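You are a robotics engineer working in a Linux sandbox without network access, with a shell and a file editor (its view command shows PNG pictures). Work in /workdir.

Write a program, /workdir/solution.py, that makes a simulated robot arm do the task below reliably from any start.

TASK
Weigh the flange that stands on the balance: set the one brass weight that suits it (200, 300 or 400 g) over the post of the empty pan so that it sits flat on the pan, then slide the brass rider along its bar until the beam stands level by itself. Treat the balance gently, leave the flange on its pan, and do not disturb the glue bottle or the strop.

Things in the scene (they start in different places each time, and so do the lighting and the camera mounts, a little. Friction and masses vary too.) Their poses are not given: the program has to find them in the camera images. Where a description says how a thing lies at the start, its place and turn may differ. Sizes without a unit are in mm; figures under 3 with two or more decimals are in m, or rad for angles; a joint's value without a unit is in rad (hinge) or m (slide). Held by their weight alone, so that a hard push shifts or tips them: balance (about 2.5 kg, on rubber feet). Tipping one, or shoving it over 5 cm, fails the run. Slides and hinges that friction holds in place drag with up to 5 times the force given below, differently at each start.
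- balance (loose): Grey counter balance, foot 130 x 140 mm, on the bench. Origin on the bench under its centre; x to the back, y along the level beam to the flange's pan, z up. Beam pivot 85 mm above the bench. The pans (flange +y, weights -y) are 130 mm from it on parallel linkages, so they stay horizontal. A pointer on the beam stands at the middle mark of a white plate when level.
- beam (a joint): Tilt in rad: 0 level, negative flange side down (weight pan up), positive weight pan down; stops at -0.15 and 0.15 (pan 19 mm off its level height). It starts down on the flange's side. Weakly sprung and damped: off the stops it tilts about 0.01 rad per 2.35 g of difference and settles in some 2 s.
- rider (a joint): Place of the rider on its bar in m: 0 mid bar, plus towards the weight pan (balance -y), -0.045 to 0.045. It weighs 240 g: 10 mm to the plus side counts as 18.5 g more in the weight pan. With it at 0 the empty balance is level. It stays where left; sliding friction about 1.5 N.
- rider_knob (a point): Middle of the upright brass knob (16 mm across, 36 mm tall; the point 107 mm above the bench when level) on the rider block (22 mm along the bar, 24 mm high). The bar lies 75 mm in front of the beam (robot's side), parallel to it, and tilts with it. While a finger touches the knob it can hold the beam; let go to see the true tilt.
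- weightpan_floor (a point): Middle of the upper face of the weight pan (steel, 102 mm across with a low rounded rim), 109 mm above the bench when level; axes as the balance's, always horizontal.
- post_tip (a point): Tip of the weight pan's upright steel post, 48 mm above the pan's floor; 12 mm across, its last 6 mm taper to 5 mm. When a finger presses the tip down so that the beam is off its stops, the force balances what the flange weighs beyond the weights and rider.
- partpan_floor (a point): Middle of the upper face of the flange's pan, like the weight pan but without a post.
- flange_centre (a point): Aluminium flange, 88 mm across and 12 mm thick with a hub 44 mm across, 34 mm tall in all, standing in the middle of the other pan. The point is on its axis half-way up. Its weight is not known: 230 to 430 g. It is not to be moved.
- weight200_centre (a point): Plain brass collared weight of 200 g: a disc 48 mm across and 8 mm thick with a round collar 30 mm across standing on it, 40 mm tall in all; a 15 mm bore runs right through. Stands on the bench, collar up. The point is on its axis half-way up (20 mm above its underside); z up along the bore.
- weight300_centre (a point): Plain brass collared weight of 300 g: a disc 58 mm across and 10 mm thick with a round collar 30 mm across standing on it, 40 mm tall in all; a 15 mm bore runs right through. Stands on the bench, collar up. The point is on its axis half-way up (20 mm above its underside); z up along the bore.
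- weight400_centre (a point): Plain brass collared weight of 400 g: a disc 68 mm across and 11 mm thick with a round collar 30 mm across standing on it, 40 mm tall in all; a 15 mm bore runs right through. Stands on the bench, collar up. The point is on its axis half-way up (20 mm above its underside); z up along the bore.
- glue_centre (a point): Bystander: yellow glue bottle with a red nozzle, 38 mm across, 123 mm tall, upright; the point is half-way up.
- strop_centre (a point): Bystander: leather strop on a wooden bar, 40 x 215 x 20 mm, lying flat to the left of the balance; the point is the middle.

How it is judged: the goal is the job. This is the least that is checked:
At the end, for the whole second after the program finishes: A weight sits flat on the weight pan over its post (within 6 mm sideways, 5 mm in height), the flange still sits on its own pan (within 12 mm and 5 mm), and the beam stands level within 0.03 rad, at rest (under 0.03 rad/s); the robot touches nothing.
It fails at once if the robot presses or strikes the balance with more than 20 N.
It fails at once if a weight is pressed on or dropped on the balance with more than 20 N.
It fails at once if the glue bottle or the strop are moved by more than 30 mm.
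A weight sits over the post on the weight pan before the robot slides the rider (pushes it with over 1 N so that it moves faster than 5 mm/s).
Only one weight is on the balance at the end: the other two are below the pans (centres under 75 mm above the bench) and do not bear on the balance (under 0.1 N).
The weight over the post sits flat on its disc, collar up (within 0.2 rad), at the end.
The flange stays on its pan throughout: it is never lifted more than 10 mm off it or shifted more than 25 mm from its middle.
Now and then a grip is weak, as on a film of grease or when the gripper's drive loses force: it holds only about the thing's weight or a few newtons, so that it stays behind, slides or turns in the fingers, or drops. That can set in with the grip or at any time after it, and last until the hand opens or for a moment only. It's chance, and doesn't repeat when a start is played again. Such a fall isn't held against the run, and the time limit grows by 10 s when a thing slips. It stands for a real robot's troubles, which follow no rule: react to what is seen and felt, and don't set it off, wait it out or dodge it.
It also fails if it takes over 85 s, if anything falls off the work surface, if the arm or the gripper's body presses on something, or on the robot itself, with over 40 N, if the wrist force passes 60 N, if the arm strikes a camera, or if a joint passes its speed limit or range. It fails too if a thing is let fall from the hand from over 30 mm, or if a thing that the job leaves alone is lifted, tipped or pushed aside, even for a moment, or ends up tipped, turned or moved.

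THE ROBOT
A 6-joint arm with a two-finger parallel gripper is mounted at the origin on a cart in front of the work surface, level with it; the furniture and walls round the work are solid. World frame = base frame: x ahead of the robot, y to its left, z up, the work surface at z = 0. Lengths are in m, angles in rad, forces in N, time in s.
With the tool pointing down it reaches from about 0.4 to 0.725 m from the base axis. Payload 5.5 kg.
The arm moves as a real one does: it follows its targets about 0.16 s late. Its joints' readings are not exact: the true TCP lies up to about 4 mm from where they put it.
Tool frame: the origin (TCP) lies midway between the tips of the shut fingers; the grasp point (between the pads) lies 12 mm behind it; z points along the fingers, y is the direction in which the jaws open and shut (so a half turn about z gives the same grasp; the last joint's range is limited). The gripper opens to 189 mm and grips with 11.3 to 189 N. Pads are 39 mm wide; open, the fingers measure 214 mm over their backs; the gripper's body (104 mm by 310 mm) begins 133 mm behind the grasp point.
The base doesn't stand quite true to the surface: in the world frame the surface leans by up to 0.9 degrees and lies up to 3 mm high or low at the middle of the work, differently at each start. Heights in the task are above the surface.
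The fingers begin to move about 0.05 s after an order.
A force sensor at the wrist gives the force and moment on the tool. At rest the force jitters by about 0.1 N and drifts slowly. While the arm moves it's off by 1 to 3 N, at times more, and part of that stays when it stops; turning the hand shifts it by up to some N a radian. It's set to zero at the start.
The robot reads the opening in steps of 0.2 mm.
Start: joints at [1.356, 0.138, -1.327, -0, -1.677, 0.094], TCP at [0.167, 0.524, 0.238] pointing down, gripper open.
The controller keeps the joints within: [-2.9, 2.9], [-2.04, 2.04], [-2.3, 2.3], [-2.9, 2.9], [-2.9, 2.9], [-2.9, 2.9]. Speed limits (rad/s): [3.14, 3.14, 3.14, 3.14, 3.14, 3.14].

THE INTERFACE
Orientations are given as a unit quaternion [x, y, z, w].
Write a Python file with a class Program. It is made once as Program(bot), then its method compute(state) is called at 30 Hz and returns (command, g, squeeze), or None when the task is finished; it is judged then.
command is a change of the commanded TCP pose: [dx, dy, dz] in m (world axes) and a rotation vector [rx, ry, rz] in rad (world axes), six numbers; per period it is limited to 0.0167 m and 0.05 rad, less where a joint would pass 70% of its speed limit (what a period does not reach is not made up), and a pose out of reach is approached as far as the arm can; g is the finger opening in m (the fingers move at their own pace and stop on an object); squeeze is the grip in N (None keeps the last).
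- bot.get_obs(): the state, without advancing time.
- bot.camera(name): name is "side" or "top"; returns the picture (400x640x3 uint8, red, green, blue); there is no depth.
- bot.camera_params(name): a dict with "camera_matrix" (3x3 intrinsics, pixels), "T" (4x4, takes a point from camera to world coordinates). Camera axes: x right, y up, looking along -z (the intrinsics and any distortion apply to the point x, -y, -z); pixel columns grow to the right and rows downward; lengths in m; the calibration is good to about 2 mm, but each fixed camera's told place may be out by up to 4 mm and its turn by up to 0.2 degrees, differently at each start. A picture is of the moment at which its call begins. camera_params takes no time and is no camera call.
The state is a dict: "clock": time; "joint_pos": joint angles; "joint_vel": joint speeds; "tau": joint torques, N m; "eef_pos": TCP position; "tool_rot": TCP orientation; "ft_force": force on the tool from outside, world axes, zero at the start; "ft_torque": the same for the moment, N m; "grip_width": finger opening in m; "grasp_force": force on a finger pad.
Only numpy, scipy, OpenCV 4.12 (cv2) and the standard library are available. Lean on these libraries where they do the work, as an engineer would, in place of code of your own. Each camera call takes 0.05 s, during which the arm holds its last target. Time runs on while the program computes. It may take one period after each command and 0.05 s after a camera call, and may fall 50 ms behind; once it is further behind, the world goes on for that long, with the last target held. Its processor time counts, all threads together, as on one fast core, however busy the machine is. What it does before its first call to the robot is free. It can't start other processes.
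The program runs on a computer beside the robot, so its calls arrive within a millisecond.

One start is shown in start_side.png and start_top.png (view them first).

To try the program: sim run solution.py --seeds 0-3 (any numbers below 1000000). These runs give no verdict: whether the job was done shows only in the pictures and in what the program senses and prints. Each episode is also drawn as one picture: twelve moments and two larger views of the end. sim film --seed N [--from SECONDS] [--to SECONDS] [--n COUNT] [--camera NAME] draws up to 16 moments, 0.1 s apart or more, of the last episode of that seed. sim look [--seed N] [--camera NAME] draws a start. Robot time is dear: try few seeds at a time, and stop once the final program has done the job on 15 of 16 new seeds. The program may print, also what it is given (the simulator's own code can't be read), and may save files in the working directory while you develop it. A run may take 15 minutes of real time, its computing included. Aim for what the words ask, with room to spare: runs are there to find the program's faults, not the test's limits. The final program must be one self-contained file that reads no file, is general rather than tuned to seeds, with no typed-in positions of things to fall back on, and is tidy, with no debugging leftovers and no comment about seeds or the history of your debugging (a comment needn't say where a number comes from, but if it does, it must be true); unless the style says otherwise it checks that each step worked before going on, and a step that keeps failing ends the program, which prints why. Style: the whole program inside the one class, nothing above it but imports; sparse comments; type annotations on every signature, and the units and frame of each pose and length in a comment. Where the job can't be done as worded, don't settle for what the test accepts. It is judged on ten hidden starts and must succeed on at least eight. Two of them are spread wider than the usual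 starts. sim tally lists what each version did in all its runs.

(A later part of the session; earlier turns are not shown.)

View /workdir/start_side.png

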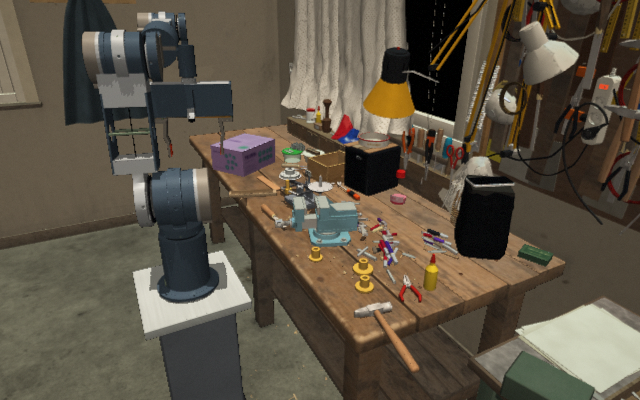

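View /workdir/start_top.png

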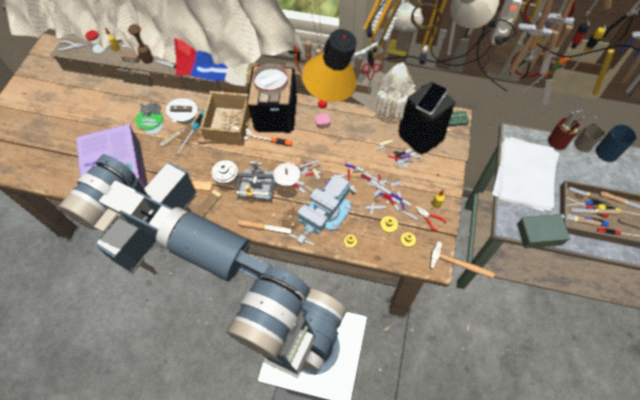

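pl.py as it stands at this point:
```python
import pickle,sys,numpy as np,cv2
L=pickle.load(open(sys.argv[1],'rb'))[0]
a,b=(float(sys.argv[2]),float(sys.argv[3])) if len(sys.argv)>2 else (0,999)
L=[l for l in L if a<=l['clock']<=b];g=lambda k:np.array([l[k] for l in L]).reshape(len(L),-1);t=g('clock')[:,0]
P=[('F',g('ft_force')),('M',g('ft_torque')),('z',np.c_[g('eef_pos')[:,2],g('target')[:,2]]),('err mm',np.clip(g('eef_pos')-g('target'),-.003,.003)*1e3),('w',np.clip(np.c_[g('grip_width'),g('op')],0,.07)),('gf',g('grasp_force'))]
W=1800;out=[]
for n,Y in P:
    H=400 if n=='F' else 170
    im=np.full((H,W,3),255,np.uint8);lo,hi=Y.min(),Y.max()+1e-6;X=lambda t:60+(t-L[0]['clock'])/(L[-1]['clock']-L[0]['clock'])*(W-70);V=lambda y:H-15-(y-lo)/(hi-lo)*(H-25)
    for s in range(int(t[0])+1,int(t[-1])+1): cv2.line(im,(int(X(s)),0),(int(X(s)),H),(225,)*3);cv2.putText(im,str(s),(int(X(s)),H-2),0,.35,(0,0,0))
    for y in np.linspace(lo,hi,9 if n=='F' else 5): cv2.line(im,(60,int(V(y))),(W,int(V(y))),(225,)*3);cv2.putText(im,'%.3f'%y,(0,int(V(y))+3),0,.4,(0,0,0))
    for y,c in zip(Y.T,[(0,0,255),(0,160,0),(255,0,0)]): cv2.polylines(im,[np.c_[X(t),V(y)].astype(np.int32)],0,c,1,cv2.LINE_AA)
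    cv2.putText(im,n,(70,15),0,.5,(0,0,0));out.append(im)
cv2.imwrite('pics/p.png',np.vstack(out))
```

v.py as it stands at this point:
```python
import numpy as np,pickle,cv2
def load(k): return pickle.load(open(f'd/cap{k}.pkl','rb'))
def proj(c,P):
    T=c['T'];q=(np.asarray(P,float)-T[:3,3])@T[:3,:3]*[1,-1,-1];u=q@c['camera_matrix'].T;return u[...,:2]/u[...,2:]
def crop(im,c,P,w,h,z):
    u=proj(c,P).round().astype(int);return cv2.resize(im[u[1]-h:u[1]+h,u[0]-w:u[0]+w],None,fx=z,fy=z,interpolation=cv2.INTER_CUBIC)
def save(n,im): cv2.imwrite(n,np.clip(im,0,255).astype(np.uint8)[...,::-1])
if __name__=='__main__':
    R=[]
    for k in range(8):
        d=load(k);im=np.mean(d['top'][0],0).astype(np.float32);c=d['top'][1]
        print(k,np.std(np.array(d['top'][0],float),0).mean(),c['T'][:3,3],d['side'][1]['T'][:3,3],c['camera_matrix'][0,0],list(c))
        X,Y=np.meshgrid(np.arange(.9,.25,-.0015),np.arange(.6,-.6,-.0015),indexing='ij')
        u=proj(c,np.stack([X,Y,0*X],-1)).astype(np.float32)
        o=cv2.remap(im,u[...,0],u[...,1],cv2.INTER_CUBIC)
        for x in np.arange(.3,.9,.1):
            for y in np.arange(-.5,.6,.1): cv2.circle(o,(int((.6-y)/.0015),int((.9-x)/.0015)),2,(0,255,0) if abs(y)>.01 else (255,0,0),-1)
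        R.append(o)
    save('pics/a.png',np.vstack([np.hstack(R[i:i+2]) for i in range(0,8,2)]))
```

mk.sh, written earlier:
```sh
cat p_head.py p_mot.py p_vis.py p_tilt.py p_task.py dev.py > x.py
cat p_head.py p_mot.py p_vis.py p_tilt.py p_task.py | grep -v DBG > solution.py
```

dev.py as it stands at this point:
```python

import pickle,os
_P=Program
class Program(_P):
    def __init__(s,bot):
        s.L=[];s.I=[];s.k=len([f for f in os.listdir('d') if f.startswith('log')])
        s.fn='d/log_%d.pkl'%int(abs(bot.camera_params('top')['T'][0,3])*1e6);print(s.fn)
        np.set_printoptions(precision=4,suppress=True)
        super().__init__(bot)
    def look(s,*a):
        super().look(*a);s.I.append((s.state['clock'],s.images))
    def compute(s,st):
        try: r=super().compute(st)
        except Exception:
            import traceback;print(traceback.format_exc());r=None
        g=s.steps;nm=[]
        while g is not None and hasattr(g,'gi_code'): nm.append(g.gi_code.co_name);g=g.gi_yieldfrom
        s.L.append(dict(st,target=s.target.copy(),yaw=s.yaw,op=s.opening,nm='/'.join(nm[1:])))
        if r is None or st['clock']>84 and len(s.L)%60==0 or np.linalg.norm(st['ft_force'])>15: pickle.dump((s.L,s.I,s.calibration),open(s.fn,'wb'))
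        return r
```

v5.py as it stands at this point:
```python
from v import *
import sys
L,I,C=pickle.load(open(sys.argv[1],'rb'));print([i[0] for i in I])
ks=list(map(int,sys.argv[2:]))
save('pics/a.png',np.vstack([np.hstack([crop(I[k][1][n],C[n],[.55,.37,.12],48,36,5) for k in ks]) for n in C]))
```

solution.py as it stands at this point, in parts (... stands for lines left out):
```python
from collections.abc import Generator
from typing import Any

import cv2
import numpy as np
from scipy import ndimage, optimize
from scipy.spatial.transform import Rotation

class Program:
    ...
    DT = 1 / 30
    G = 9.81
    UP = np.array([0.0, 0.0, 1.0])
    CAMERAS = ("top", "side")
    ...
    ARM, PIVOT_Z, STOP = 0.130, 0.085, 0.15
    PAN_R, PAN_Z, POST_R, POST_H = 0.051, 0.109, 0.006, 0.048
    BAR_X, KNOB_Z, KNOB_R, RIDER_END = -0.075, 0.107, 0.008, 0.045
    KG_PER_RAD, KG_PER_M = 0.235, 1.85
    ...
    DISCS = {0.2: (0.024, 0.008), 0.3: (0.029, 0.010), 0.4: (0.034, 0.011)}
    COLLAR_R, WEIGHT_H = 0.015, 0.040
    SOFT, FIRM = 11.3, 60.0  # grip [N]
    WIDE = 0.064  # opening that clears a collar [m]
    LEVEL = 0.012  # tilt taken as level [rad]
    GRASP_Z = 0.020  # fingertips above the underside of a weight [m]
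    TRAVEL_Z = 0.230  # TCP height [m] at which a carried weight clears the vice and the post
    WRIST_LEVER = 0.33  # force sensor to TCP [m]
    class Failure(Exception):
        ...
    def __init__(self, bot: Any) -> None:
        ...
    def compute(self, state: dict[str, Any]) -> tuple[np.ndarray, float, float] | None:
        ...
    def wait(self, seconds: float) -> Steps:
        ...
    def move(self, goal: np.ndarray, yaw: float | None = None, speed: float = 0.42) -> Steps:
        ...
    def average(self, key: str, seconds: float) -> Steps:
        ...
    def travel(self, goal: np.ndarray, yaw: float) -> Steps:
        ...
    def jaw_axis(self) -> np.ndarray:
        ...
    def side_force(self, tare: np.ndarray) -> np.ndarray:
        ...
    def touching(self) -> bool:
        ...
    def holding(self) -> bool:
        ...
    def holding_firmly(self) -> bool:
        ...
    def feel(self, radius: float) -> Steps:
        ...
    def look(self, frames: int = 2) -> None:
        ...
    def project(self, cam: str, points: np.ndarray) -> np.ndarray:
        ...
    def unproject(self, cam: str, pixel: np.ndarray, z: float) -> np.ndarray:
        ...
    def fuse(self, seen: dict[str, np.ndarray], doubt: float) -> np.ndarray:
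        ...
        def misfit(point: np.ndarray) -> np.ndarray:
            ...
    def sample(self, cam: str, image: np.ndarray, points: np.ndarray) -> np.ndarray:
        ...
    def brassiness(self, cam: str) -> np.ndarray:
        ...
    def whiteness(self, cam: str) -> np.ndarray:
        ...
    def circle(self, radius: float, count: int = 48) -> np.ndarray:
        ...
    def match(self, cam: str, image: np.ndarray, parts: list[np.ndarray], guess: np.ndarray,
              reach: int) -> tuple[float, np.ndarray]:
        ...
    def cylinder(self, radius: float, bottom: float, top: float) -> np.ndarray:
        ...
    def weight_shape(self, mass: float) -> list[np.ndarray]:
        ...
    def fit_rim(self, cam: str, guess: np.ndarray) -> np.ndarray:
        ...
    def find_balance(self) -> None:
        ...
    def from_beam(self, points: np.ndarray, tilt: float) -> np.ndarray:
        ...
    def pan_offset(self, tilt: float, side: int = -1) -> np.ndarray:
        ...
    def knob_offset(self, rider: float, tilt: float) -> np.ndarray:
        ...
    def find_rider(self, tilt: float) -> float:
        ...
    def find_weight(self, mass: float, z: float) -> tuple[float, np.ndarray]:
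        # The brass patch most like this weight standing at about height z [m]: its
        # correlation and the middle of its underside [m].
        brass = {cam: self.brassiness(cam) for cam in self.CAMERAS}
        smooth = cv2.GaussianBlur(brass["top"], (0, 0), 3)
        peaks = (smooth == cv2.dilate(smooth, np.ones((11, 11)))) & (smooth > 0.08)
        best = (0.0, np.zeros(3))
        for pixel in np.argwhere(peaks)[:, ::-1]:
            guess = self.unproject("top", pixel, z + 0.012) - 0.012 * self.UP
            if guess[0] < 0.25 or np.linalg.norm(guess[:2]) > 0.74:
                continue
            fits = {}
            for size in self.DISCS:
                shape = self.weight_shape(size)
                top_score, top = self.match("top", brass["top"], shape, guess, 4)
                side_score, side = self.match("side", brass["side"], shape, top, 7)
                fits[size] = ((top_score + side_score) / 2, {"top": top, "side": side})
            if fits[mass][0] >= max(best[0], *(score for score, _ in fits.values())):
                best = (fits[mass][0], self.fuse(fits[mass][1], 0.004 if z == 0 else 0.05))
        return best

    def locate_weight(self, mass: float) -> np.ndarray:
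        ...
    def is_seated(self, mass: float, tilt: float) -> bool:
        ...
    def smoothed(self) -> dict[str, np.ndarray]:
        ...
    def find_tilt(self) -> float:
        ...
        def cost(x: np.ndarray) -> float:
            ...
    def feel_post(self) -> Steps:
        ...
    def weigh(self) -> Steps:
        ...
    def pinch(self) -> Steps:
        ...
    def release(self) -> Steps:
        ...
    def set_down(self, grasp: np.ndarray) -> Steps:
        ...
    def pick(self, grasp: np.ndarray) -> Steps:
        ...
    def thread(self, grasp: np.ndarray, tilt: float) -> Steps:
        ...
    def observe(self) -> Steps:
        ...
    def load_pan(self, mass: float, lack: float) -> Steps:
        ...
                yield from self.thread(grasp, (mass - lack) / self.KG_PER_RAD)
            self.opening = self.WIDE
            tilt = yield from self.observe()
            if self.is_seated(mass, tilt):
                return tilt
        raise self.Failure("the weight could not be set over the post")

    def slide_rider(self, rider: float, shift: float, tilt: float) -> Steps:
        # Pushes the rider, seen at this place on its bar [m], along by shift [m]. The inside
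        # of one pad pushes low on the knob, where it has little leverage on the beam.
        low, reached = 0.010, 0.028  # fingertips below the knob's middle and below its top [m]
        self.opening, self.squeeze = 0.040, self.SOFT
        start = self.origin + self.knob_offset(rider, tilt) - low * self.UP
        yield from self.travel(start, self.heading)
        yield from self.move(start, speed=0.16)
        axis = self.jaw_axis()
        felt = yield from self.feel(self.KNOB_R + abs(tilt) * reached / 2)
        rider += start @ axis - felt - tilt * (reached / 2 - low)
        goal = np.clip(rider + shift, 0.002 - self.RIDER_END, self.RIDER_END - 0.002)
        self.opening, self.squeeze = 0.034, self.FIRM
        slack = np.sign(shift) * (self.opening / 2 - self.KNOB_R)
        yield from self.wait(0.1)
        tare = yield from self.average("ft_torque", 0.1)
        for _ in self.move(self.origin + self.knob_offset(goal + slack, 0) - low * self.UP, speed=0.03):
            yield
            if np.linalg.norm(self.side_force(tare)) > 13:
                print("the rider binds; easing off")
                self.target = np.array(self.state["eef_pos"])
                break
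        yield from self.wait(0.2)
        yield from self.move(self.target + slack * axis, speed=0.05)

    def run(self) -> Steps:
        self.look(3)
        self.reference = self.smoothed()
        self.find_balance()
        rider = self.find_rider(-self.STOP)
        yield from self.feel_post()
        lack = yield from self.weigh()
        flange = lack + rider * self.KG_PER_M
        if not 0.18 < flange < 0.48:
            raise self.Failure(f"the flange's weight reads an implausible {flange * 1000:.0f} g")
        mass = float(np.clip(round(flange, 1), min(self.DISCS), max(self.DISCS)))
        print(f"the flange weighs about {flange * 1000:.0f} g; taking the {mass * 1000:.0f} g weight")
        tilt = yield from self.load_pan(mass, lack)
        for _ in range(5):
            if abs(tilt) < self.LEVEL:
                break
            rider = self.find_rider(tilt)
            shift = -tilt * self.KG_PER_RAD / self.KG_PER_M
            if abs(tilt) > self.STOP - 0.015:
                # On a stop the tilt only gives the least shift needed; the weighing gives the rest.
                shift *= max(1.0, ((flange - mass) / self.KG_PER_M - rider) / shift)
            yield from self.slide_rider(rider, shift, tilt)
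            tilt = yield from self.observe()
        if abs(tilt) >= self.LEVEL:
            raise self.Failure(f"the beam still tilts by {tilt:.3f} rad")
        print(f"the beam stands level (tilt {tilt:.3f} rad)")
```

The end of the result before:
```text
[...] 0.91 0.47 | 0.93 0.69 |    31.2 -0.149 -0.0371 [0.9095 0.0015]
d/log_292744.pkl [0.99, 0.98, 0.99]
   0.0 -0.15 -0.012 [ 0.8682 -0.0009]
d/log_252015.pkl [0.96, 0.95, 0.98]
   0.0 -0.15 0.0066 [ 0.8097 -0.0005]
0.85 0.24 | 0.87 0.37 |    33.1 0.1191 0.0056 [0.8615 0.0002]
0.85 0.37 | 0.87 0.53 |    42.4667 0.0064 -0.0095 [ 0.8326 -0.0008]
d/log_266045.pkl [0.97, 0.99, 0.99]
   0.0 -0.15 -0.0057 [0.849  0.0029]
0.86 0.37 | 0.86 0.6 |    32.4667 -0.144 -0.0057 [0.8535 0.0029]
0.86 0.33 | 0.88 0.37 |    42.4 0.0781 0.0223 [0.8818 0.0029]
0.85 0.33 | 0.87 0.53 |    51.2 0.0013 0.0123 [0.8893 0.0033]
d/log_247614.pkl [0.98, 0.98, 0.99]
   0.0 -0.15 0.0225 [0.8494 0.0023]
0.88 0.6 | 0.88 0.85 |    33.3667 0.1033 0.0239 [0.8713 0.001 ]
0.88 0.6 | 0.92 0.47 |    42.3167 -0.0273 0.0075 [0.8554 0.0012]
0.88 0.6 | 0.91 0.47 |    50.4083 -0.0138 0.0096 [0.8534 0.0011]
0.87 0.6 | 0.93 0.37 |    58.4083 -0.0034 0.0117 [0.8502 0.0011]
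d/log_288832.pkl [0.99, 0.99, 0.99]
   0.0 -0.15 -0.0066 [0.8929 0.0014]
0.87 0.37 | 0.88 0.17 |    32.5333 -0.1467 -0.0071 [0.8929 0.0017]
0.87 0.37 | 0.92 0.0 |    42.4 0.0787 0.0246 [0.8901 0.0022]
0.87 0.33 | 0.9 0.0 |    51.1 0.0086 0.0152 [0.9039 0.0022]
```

```bash
cd /workdir; sim run x.py --seeds 8-13 | grep -v "seated\|drawn"
```

```text
seed 8: stopped at 79.90 s: the program stopped with an error, or used up its computing time (79.9 s)
  peaks (forces smoothed over 0.04 s; joint_speed as a share of its limit): {'wrist_N': 11.3, 'joint_speed': 0.63}
  printed:
    Traceback (most recent call last):
      File "/workdir/x.py", line 589, in compute
        if r is None or st['clock']>84 and len(s.L)%60==0 or np.linalg.norm(st['ft_force'])>15: pickle.dump((s.L,s.I,s.calibration),open(s.fn,'wb'))
                                                                                                ~~~~~~~~~~~^^^^^^^^^^^^^^^^^^^^^^^^^^^^^^^^^^^^^^^^^
    OSError: [Errno 27] File too large
    d/log_285335.pkl
    DBG post [-0.0007 -0.001 ]
    DBG dz -0.0002
    the flange weighs about 384 g; taking the 400 g weight
    DBG weight 0.0 0.9775621592998505 [ 0.4878 -0.1318 -0.0011]
    DBG seat 29.4 0.0201 [-0.     -0.0001  0.0116] [-0.2222 -0.8899  0.    ] 60.00057732977439
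    DBG obs 33.1 (array([-0.1496, -0.0003, -0.0009]), np.float64(-0.998)) -0.0276 [0.8798 0.0019]
    DBG felt-seen 0.0029
    DBG obs 42.8 (array([-0.0791, -0.0002,  0.0009]), np.float64(-0.978)) -0.0085 [0.843  0.0001]
    DBG felt-seen 0.0002
    DBG obs 52.2667 (array([-0.0312, -0.0018, -0.0006]), np.float64(-0.962)) -0.0021 [0.8367 0.0008]
    DBG felt-seen 0.0001
    DBG obs 61.4 (array([-0.0297, -0.0015, -0.0002]), np.float64(-0.961)) -0.0014 [0.844  0.0009]
    DBG felt-seen -0.0
    DBG obs 70.6 (array([-0.0269, -0.0003, -0.0002]), np.float64(-0.956)) -0.0014 [0.8417 0.0009]
    DBG felt-seen 0.0001
    DBG end (array([-0.0254, -0.0003, -0.0003]), np.float64(-0.959)) flange 0.4029
    giving up: the beam still tilts by -0.025 rad
seed 9: ran (44.13 s, 0.07 s of it while the program computed)
  peaks (forces smoothed over 0.04 s; joint_speed as a share of its limit): {'wrist_N': 7.93, 'joint_speed': 0.69}
  printed:
    d/log_279468.pkl
    DBG post [ 0.0015 -0.0029]
    DBG dz -0.0041
    the flange weighs about 384 g; taking the 400 g weight
    DBG weight 0.0 0.9815334379673004 [ 0.4251 -0.1592  0.0018]
    DBG seat 29.6667 0.021 [-0.     -0.0001  0.0114] [-0.0149 -0.8902  0.    ] 60.00383379716368
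    DBG obs 33.7 (array([ 0.0353,  0.0017, -0.0006]), np.float64(-0.974)) -0.0019 [0.8777 0.0037]
    DBG felt-seen -0.0001
    DBG end (array([0.0096, 0.0012, 0.0004]), np.float64(-0.967)) flange 0.3879
    the beam stands level (tilt 0.010 rad)
seed 10: ran (55.33 s, 0.1 s of it while the program computed)
  peaks (forces smoothed over 0.04 s; joint_speed as a share of its limit): {'wrist_N': 7.95, 'joint_speed': 0.6}
  printed:
    d/log_263078.pkl
    DBG post [ 0.0007 -0.0056]
    DBG dz -0.0013
    the flange weighs about 350 g; taking the 400 g weight
    DBG weight 0.0 0.944577693939209 [ 0.5013 -0.0665  0.0012]
    the grip is weak; gripping again
    DBG seat 29.5333 0.022 [-0.     -0.0001  0.0132] [-0.172  -0.6997  0.    ] 59.983171094208956
    DBG obs 33.9333 (array([ 0.1551,  0.003 , -0.001 ]), np.float64(-0.961)) 0.0277 [0.9295 0.0011]
    DBG felt-seen 0.0011
    DBG obs 45.4 (array([ 0.0127,  0.0031, -0.0016]), np.float64(-0.967)) -0.0299 [0.9097 0.0015]
    DBG felt-seen 0.0037
    DBG end (array([ 0.0067,  0.0054, -0.0021]), np.float64(-0.966)) flange 0.3422
    the beam stands level (tilt 0.007 rad)
seed 11: stopped at 81.17 s: the program stopped with an error, or used up its computing time (81.17 s)
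  peaks (forces smoothed over 0.04 s; joint_speed as a share of its limit): {'wrist_N': 6.89, 'joint_speed': 0.68}
  printed:
    Traceback (most recent call last):
      File "/workdir/x.py", line 589, in compute
        if r is None or st['clock']>84 and len(s.L)%60==0 or np.linalg.norm(st['ft_force'])>15: pickle.dump((s.L,s.I,s.calibration),open(s.fn,'wb'))
                                                                                                ~~~~~~~~~~~^^^^^^^^^^^^^^^^^^^^^^^^^^^^^^^^^^^^^^^^^
    OSError: [Errno 27] File too large
    d/log_301107.pkl
    DBG post [0.0066 0.0002]
    DBG dz -0.0054
    the flange weighs about 305 g; taking the 300 g weight
    DBG weight 0.0 0.9866036176681519 [ 0.5141 -0.2098  0.0021]
    DBG seat 29.3333 0.0251 [-0.     -0.      0.0157] [-0.1029 -0.5345  0.    ] 60.00145316245607
    DBG obs 33.5333 (array([ 0.1496,  0.0026, -0.0023]), np.float64(-0.934)) 0.0316 [ 0.9159 -0.0001]
    DBG felt-seen -0.0008
    DBG obs 44.1667 (array([-0.037 ,  0.0018,  0.0017]), np.float64(-0.963)) 0.0034 [0.8911 0.0002]
    DBG felt-seen 0.0007
    DBG obs 53.4333 (array([-0.0251,  0.0018,  0.0011]), np.float64(-0.951)) 0.005 [0.8874 0.    ]
    DBG felt-seen 0.0006
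    DBG obs 62.6333 (array([-0.0215,  0.0017, -0.001 ]), np.float64(-0.957)) 0.005 [0.888 0.   ]
    DBG felt-seen 0.0011
    DBG obs 71.7667 (array([-0.0167,  0.0021, -0.0016]), np.float64(-0.953)) 0.0056 [0.8877 0.0002]
    DBG felt-seen 0.0008
    DBG end (array([-0.016 ,  0.0021, -0.0018]), np.float64(-0.954)) flange 0.3141
    giving up: the beam still tilts by -0.016 rad
seed 12: ran (45.93 s, 0.09 s of it while the program computed)
  peaks (forces smoothed over 0.04 s; joint_speed as a share of its limit): {'wrist_N': 6.82, 'joint_speed': 0.67}
  printed:
    d/log_304601.pkl
    DBG post [ 0.0018 -0.0036]
    DBG dz -0.0017
    the flange weighs about 267 g; taking the 300 g weight
    DBG weight 0.0 0.9851690828800201 [ 0.4065 -0.1271  0.0011]
    DBG seat 29.3333 0.0204 [-0.     -0.      0.0113] [-0.203 -0.435  0.   ] 59.9964941694634
    DBG obs 33.6 (array([ 0.1498,  0.0002, -0.0007]), np.float64(-0.953)) 0.0212 [0.9011 0.0006]
    DBG felt-seen 0.0006
    DBG end (array([-0.0058,  0.0034,  0.0003]), np.float64(-0.965)) flange 0.2692
    the beam stands level (tilt -0.006 rad)
seed 13: ran (44.17 s)
  peaks (forces smoothed over 0.04 s; joint_speed as a share of its limit): {'wrist_N': 6.79, 'joint_speed': 0.6}
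  printed:
    d/log_254551.pkl
    DBG post [-0.0018 -0.003 ]
    DBG dz -0.0013
    the flange weighs about 342 g; taking the 300 g weight
    DBG weight 0.0 0.9123188853263855 [ 0.4007 -0.2766  0.0003]
    DBG seat 30.0 0.0212 [-0.     -0.0001  0.0128] [-0.2203 -0.6701  0.    ] 59.98949831351638
    DBG obs 33.6667 (array([-0.0296,  0.0002, -0.0011]), np.float64(-0.977)) 0.0158 [0.8832 0.0018]
    DBG felt-seen 0.0014
    DBG end (array([-0.0106, -0.0018, -0.0015]), np.float64(-0.967)) flange 0.3354
    the beam stands level (tilt -0.011 rad)
6 run
```

```bash
cd /workdir; sed -i "s/s.I.append((s.state\['clock'\],s.images))/s.I.append((s.state['clock'],{k:v.round().astype(np.uint8) for k,v in s.images.items()}))/" dev.py
cat > r.py <<'E'
import pickle,numpy as np,glob,os
np.set_printoptions(precision=2,suppress=True,linewidth=200)
for f in sorted(glob.glob('d/log*'),key=os.path.getmtime)[2:]:
    u=pickle._Unpickler(open(f,'rb'))
    try: L=u.load()[0]
    except Exception:
        L=u.memo[0];pickle.dump((L,[],None),open(f,'wb'))
    print(f);G=[];p=None
    for l in L:
        if l['nm']!=p:G.append([]);p=l['nm']
        G[-1].append(l)
    for i,S in enumerate(G):
        if S[0]['nm']=='slide_rider':
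            a=G[i-1][-1];b=G[i+1][-1];print('  ',a['clock'],b['ft_force']-a['ft_force'],round(2*b['grasp_force'],2),'max',round(2*max(l['grasp_force'] for l in S),1),(b['eef_pos']-b['target'])*1e3,b['grip_width'],round(b['eef_pos'][2],4))
E
python3 r.py; python3 pl.py d/log_285335.pkl 44 60
```

View /workdir/pics/p.png

```text
d/log_292744.pkl
d/log_252015.pkl
   37.8333 [ 0.64 -2.14 -1.88] 1.98 max 2.3 [-0.22  0.09  0.25] 0.034 0.0981
d/log_294335.pkl
   39.1333 [-0.49 -3.55  2.75] 3.58 max 4.9 [ 0.15 -0.33  0.14] 0.034 0.0939
   47.8 [ 1.12 -2.89  0.59] 3.67 max 0.0 [ 0.19 -0.71 -0.39] 0.034 0.0933
d/log_288832.pkl
   36.8 [-0.79  5.79 -3.82] 5.34 max 5.9 [0.2  0.59 0.21] 0.034 0.0972
   46.9667 [-0.37 -5.56  4.19] 5.5 max 5.9 [-0.15 -0.93 -0.49] 0.034 0.0965
d/log_266045.pkl
   36.9667 [-0.76  1.84 -1.9 ] 1.79 max 2.6 [0.02 0.24 0.38] 0.034 0.0982
   47.0333 [-0.59 -1.71  0.96] 1.78 max 2.0 [ 0.07 -0.06  0.31] 0.034 0.0982
d/log_278876.pkl
d/log_279468.pkl
   38.7333 [ 0.45 -2.78 -2.36] 2.64 max 3.0 [ 0.15 -0.47 -0.01] 0.034 0.0939
d/log_263078.pkl
   38.7 [ 0.03 -2.95 -3.05] 3.1 max 4.1 [0.02 0.1  0.41] 0.034 0.098
   50.1 [ 1.02 -2.88 -2.05] 3.14 max 0.0 [ 0.34 -1.73 -1.25] 0.034 0.0963
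d/log_304601.pkl
   38.4333 [-0.39 -1.8  -1.44] 1.76 max 2.4 [ 0.18 -0.05  0.44] 0.034 0.0962
d/log_285335.pkl
   37.7667 [-1.05  6.8   5.79] 6.89 max 7.9 [0.61 1.49 1.18] 0.034 0.0958
   47.9333 [-2.61  6.3   5.5 ] 6.71 max 7.0 [0.24 1.27 0.7 ] 0.034 0.0953
   57.4333 [-1.96  4.36  4.51] 4.32 max 7.0 [0.05 1.03 0.46] 0.034 0.0951
   66.6333 [-2.89  3.7   3.48] 4.12 max 7.0 [0.04 1.01 0.35] 0.034 0.0949
   75.7667 [-2.55  3.67  3.16] 3.57 max 7.0 [0.04 0.92 0.29] 0.034 0.0949
d/log_301107.pkl
   38.6667 [ 0.86 -3.35  3.05] 3.9 max 5.1 [ 0.33 -0.04  0.56] 0.034 0.0929
   49.3333 [-0.2   2.31 -2.04] 2.21 max 4.3 [-0.07  0.64  0.32] 0.034 0.0927
   58.6333 [ 0.1   2.1  -1.48] 1.68 max 4.2 [-0.02  0.7   0.24] 0.034 0.0926
   67.7667 [-0.17  2.13 -1.53] 1.56 max 4.2 [0.03 0.69 0.22] 0.034 0.0926
   77.0 [-0.27  1.79 -1.26] 1.42 max 4.3 [0.34 0.4  0.23] 0.034 0.0926
d/log_254551.pkl
   38.6667 [ 0.09  4.94 -4.52] 4.5 max 4.9 [0.19 0.42 0.27] 0.034 0.0964
```

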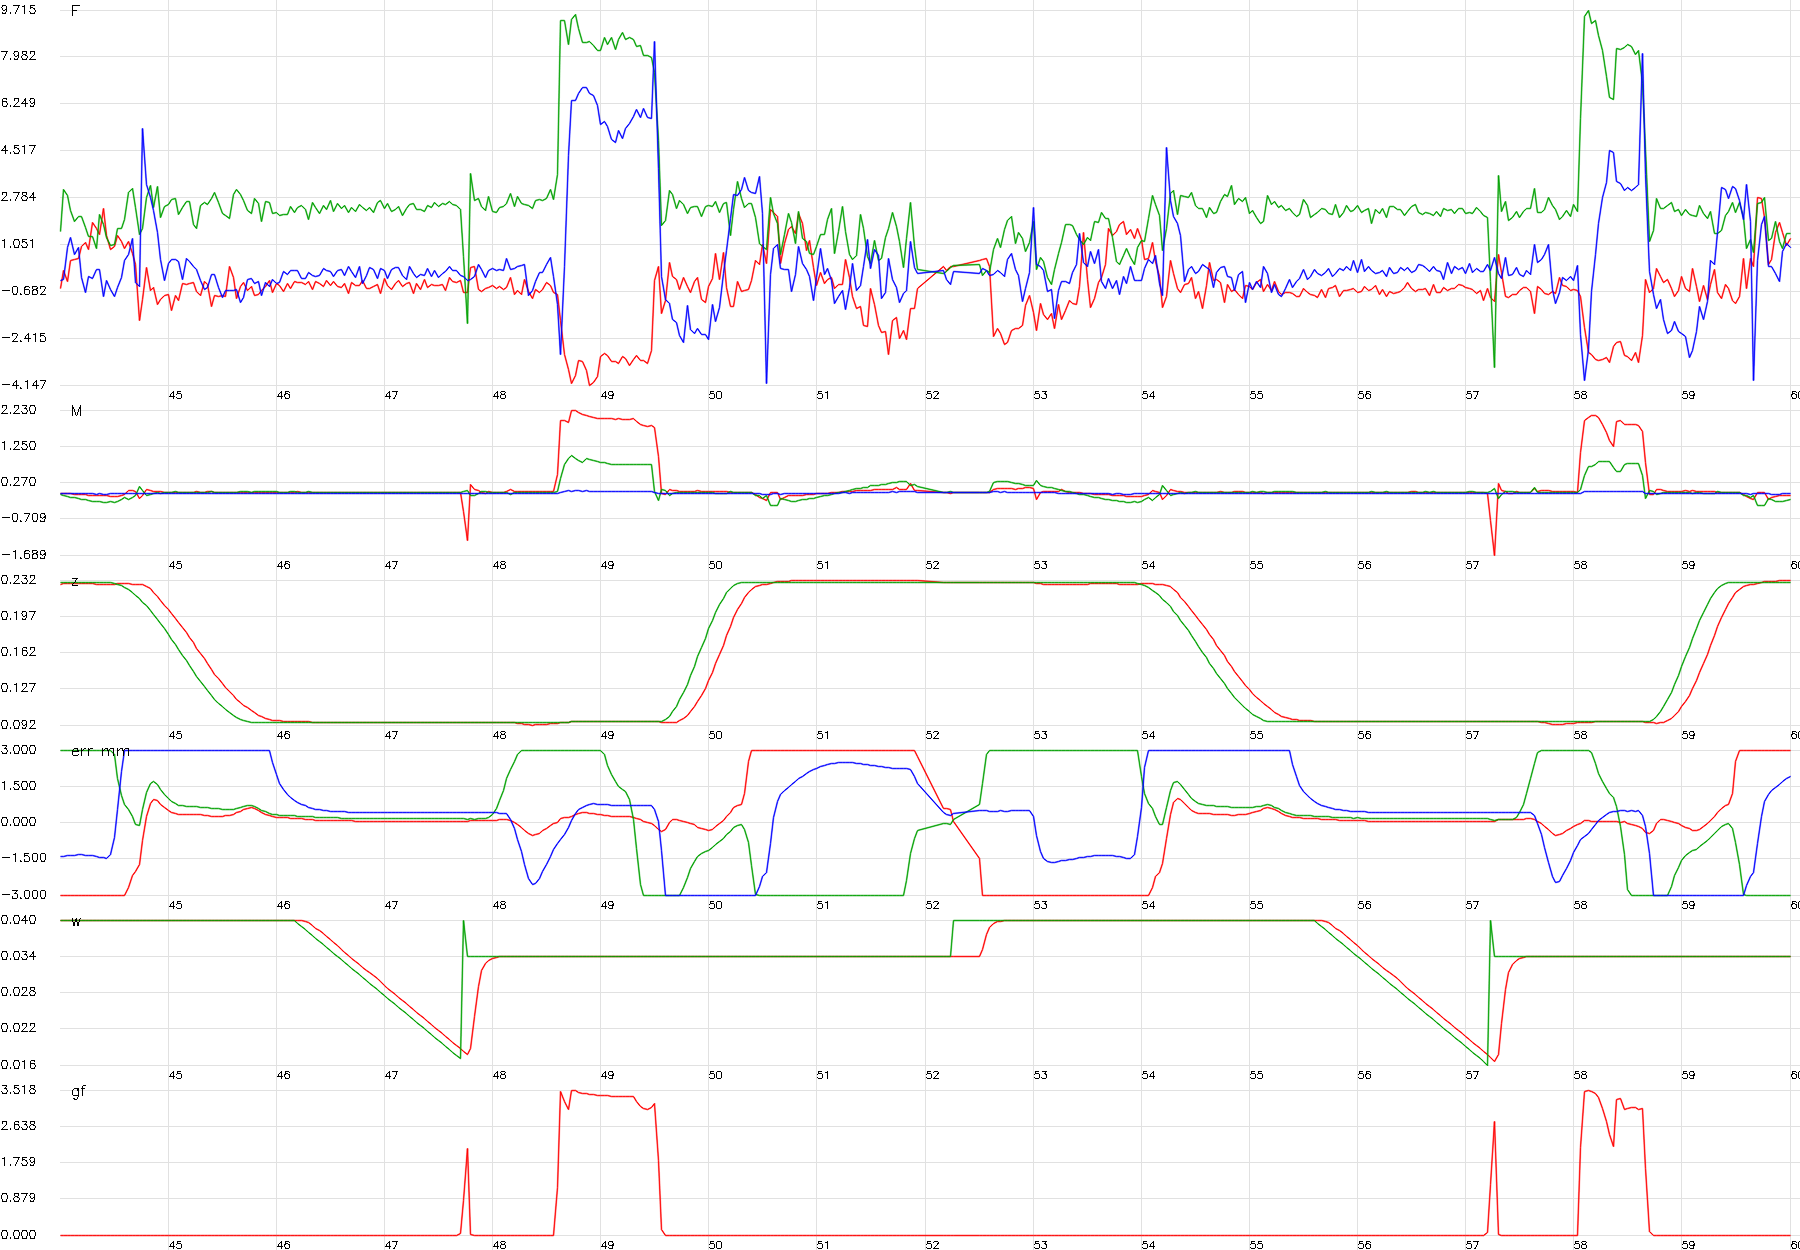

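```bash
cd /workdir; cat > rep.py <<'E'
def rep(f,*ps):
    s=open(f).read()
    for a,b in ps:
        assert a in s,a
        s=s.replace(a,b)
    open(f,'w').write(s)
E
python3 - <<'E'
from rep import rep
s=open('p_task.py').read()
a,b=s.index('    def slide_rider'),s.index('    def run')
s=s[:a]+'''    def slide_rider(self, rider: float, shift: float, tilt: float) -> Steps:
        # Pushes the rider, seen at this place on its bar [m], along by shift [m]. The inside
        # of one pad pushes low on the knob, where it has little leverage on the beam.
        low, reached = 0.010, 0.028  # fingertips below the knob's middle and below its top [m]
        way = np.sign(shift)
        self.opening, self.squeeze = 0.040, self.SOFT
        knob = self.origin + self.knob_offset(rider, tilt) - low * self.UP
        yield from self.travel(knob, self.heading)
        axis = self.jaw_axis()
        yield from self.move(knob, speed=0.16)
        yield from self.move(knob - 0.003 * way * axis, speed=0.02)
        yield from self.wait(0.15)
        felt = yield from self.feel(self.KNOB_R + abs(tilt) * reached / 2)
        print('DBG felt-seen', round(knob @ axis - felt - tilt * (reached / 2 - low), 4))
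        rider += knob @ axis - felt - tilt * (reached / 2 - low)
        goal = np.clip(rider + shift, 0.002 - self.RIDER_END, self.RIDER_END - 0.002)
        self.opening, self.squeeze = 0.034, self.FIRM
        slack = way * (self.opening / 2 - self.KNOB_R)
        yield from self.wait(0.1)
        tare = yield from self.average("ft_torque", 0.1)
        drag = 0.0
        end = self.origin + self.knob_offset(goal + slack, 0) - low * self.UP
        for _ in chain(self.move(end, speed=0.03), self.wait(0.3)):
            yield
            drag = max(drag, np.linalg.norm(self.side_force(tare)))
            if drag > 12:
                print("the rider binds; easing off")
                self.target = np.array(self.state["eef_pos"])
                break
        else:
            # The arm yields and the knob leans away in proportion to the drag.
            yield from self.move(end - 0.0003 * drag * way * axis, speed=0.02)
            yield from self.wait(0.4)
        print('DBG drag', round(drag, 1), round(shift, 4))
        yield from self.move(self.target + slack * axis, speed=0.05)
        yield from self.wait(0.1)

    def level(self, tilt: float, expected: float) -> Steps:
        # Slides the rider until the free beam is level; returns the last tilt [rad].
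        # The weighing puts the rider's right place on the bar near expected [m].
        extra = 0.0  # how far earlier pushes fell short [m]
        for _ in range(5):
            if abs(tilt) < self.LEVEL:
                break
            rider = self.find_rider(tilt)
            print('DBG obs', self.state['clock'], self.dbg2, round(rider, 4), np.array(self.dbg))
            way, distance = -np.sign(tilt), abs(tilt) * self.KG_PER_RAD / self.KG_PER_M
            on_stop = abs(tilt) > self.STOP - 0.015
            if on_stop:
                distance = max(distance, way * (expected - rider))
            yield from self.slide_rider(rider, way * (distance + extra), tilt)
            tilt = yield from self.observe()
            if not on_stop:
                extra = np.clip(extra - way * tilt * self.KG_PER_RAD / self.KG_PER_M, -0.001, 0.004)
        if abs(tilt) >= self.LEVEL:
            raise self.Failure(f"the beam still tilts by {tilt:.3f} rad")
        return tilt

'''+s[b:s.index('        for _ in range(5):')]+'''        tilt = yield from self.level(tilt, (flange - mass) / self.KG_PER_M)
        print('DBG end', self.dbg2, 'flange', round(mass + self.find_rider(tilt) * self.KG_PER_M - tilt * self.KG_PER_RAD, 4))
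        print(f"the beam stands level (tilt {tilt:.3f} rad)")
'''
open('p_task.py','w').write(s)
rep('p_head.py',("from typing","from itertools import chain\nfrom typing"))
E
sh mk.sh; cat > t3.py <<'E'
from v import *
import glob
exec(open('solution.py').read().replace("            if fits[mass][0] >=","            print('  ',guess[:2].round(2),[round(s,2) for s,_ in fits.values()],round(float(smooth[pixel[1],pixel[0]]),2),end='')\n            if fits[mass][0] >="))
for f in glob.glob('d/log*'):
    L,I,C=pickle.load(open(f,'rb'))
    if not I: continue
    p=Program.__new__(Program);p.calibration=C;p.images={k:v.astype(np.float32) for k,v in I[0][1].items()};print(f[6:12],end='');p.find_weight(.2,0);print()
    if '254551' in f: save('pics/a.png',np.vstack([np.hstack([crop(im,C[n],[.48,-.22,0],65,40,6) for im in(p.images[n],np.dstack([p.brassiness(n)*600]*3))]) for n in C]))
E
python3 t3.py; sim run x.py --seeds 8 | grep -v "seated\|drawn";sim run x.py --seeds 11 | grep -v "seated\|drawn"
```

View /workdir/pics/a.png

```text
294335   [0.48 0.39] [0.51, 0.43, 0.34] 0.11   [ 0.5  -0.19] [0.99, 0.9, 0.78] 0.24   [ 0.5  -0.29] [0.92, 0.98, 0.88] 0.26   [ 0.43 -0.09] [0.77, 0.93, 0.98] 0.27
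270604   [0.55 0.4 ] [0.45, 0.38, 0.27] 0.11   [ 0.51 -0.19] [0.75, 0.91, 0.99] 0.26   [ 0.48 -0.1 ] [0.91, 0.99, 0.91] 0.25   [ 0.4  -0.19] [0.99, 0.9, 0.75] 0.24
278876   [0.49 0.45] [0.54, 0.45, 0.32] 0.13   [ 0.52 -0.15] [0.95, 0.86, 0.7] 0.26   [ 0.5  -0.07] [0.75, 0.89, 0.98] 0.27   [ 0.38 -0.23] [0.9, 0.99, 0.91] 0.27
254551   [0.57 0.43] [0.5, 0.38, 0.31] 0.1   [ 0.52 -0.05] [0.75, 0.91, 0.99] 0.26   [ 0.45 -0.2 ] [0.92, 0.84, 0.7] 0.24   [ 0.4  -0.28] [0.84, 0.91, 0.81] 0.26
263078   [0.55 0.39] [0.45, 0.37, 0.24] 0.12   [ 0.5  -0.07] [0.71, 0.87, 0.94] 0.26   [ 0.46 -0.14] [0.8, 0.7, 0.56] 0.24   [ 0.47 -0.24] [0.91, 0.99, 0.89] 0.26
304601   [0.53 0.43] [0.47, 0.37, 0.25] 0.11   [ 0.49 -0.1 ] [0.99, 0.91, 0.77] 0.24   [ 0.5  -0.26] [0.74, 0.89, 0.99] 0.26   [ 0.41 -0.13] [0.9, 0.99, 0.91] 0.25
292744   [0.52 0.44] [0.48, 0.4, 0.3] 0.12   [ 0.48 -0.05] [0.91, 0.98, 0.9] 0.27   [ 0.48 -0.23] [0.99, 0.9, 0.76] 0.25   [ 0.39 -0.19] [0.74, 0.9, 0.99] 0.28
252015   [0.56 0.43] [0.48, 0.4, 0.31] 0.1   [ 0.51 -0.25] [0.75, 0.91, 0.98] 0.28   [ 0.48 -0.16] [0.89, 0.95, 0.85] 0.27   [ 0.41 -0.24] [0.96, 0.87, 0.73] 0.26
266045   [0.54 0.41] [0.5, 0.44, 0.36] 0.08   [ 0.45 -0.05] [0.97, 0.9, 0.78] 0.22   [ 0.5  -0.28] [0.91, 0.99, 0.9] 0.25   [ 0.45 -0.2 ] [0.75, 0.92, 0.99] 0.26
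247614   [0.48 0.41] [0.51, 0.43, 0.38] 0.1   [ 0.49 -0.05] [0.98, 0.89, 0.76] 0.2   [ 0.41 -0.27] [0.73, 0.91, 0.99] 0.24   [ 0.38 -0.17] [0.91, 0.98, 0.89] 0.23
279468   [0.49 0.43] [0.46, 0.34, 0.23] 0.11   [ 0.53 -0.19] [0.95, 0.87, 0.74] 0.24   [ 0.47 -0.27] [0.88, 0.96, 0.87] 0.26   [ 0.43 -0.16] [0.74, 0.9, 0.98] 0.27
288832   [0.51 0.41] [0.49, 0.38, 0.32] 0.11   [ 0.64 -0.35] [0.83, 0.77, 0.71] 0.36   [ 0.48 -0.19] [0.99, 0.92, 0.79] 0.24   [ 0.48 -0.3 ] [0.91, 0.99, 0.9] 0.26   [ 0.42 -0.1 ] [0.74, 0.9, 0.99] 0.26
seed 8: ran (56.03 s)
  peaks (forces smoothed over 0.04 s; joint_speed as a share of its limit): {'wrist_N': 11.43, 'joint_speed': 0.63}
  printed:
    d/log_285335.pkl
    DBG post [-0.0007 -0.001 ]
    DBG dz -0.0002
    the flange weighs about 384 g; taking the 400 g weight
    DBG weight 0.0 0.9775621592998505 [ 0.4878 -0.1318 -0.0011]
    DBG seat 29.4 0.0201 [-0.     -0.0001  0.0116] [-0.2222 -0.8899  0.    ] 60.00057732977439
    DBG obs 33.1 (array([-0.1496, -0.0003, -0.0009]), np.float64(-0.998)) -0.0276 [0.8798 0.0019]
    DBG felt-seen 0.0034
    DBG drag 8.3 0.019
    DBG obs 44.2667 (array([-0.0586, -0.0045, -0.0017]), np.float64(-0.957)) -0.0065 [0.8507 0.0005]
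    DBG felt-seen 0.0015
    DBG drag 7.5 0.0074
    DBG end (array([-0.0067, -0.0021, -0.0029]), np.float64(-0.953)) flange 0.4025
    the beam stands level (tilt -0.007 rad)
1 run
seed 11: ran (66.83 s)
  peaks (forces smoothed over 0.04 s; joint_speed as a share of its limit): {'wrist_N': 7.04, 'joint_speed': 0.68}
  printed:
    d/log_301107.pkl
    DBG post [0.0066 0.0002]
    DBG dz -0.0054
    the flange weighs about 305 g; taking the 300 g weight
    DBG weight 0.0 0.9866036176681519 [ 0.5141 -0.2098  0.0021]
    DBG seat 29.3667 0.024 [-0.     -0.      0.0147] [-0.0585 -0.5661  0.    ] 60.00264750206952
    DBG obs 33.5667 (array([ 0.1496,  0.0026, -0.0024]), np.float64(-0.935)) 0.0319 [ 0.9141 -0.0008]
    DBG felt-seen -0.0014
    DBG drag 5.2 -0.0291
    DBG obs 44.9 (array([-0.0461,  0.0006, -0.0002]), np.float64(-0.974)) 0.0013 [0.8845 0.0001]
    DBG felt-seen 0.0016
    DBG drag 4.3 0.0059
    DBG obs 55.2 (array([-0.0132,  0.0027,  0.0003]), np.float64(-0.952)) 0.0064 [0.8876 0.0003]
    DBG felt-seen 0.0013
    DBG drag 4.1 0.0033
    DBG end (array([-0.0005,  0.0013, -0.0012]), np.float64(-0.954)) flange 0.3158
    the beam stands level (tilt -0.000 rad)
1 run
```

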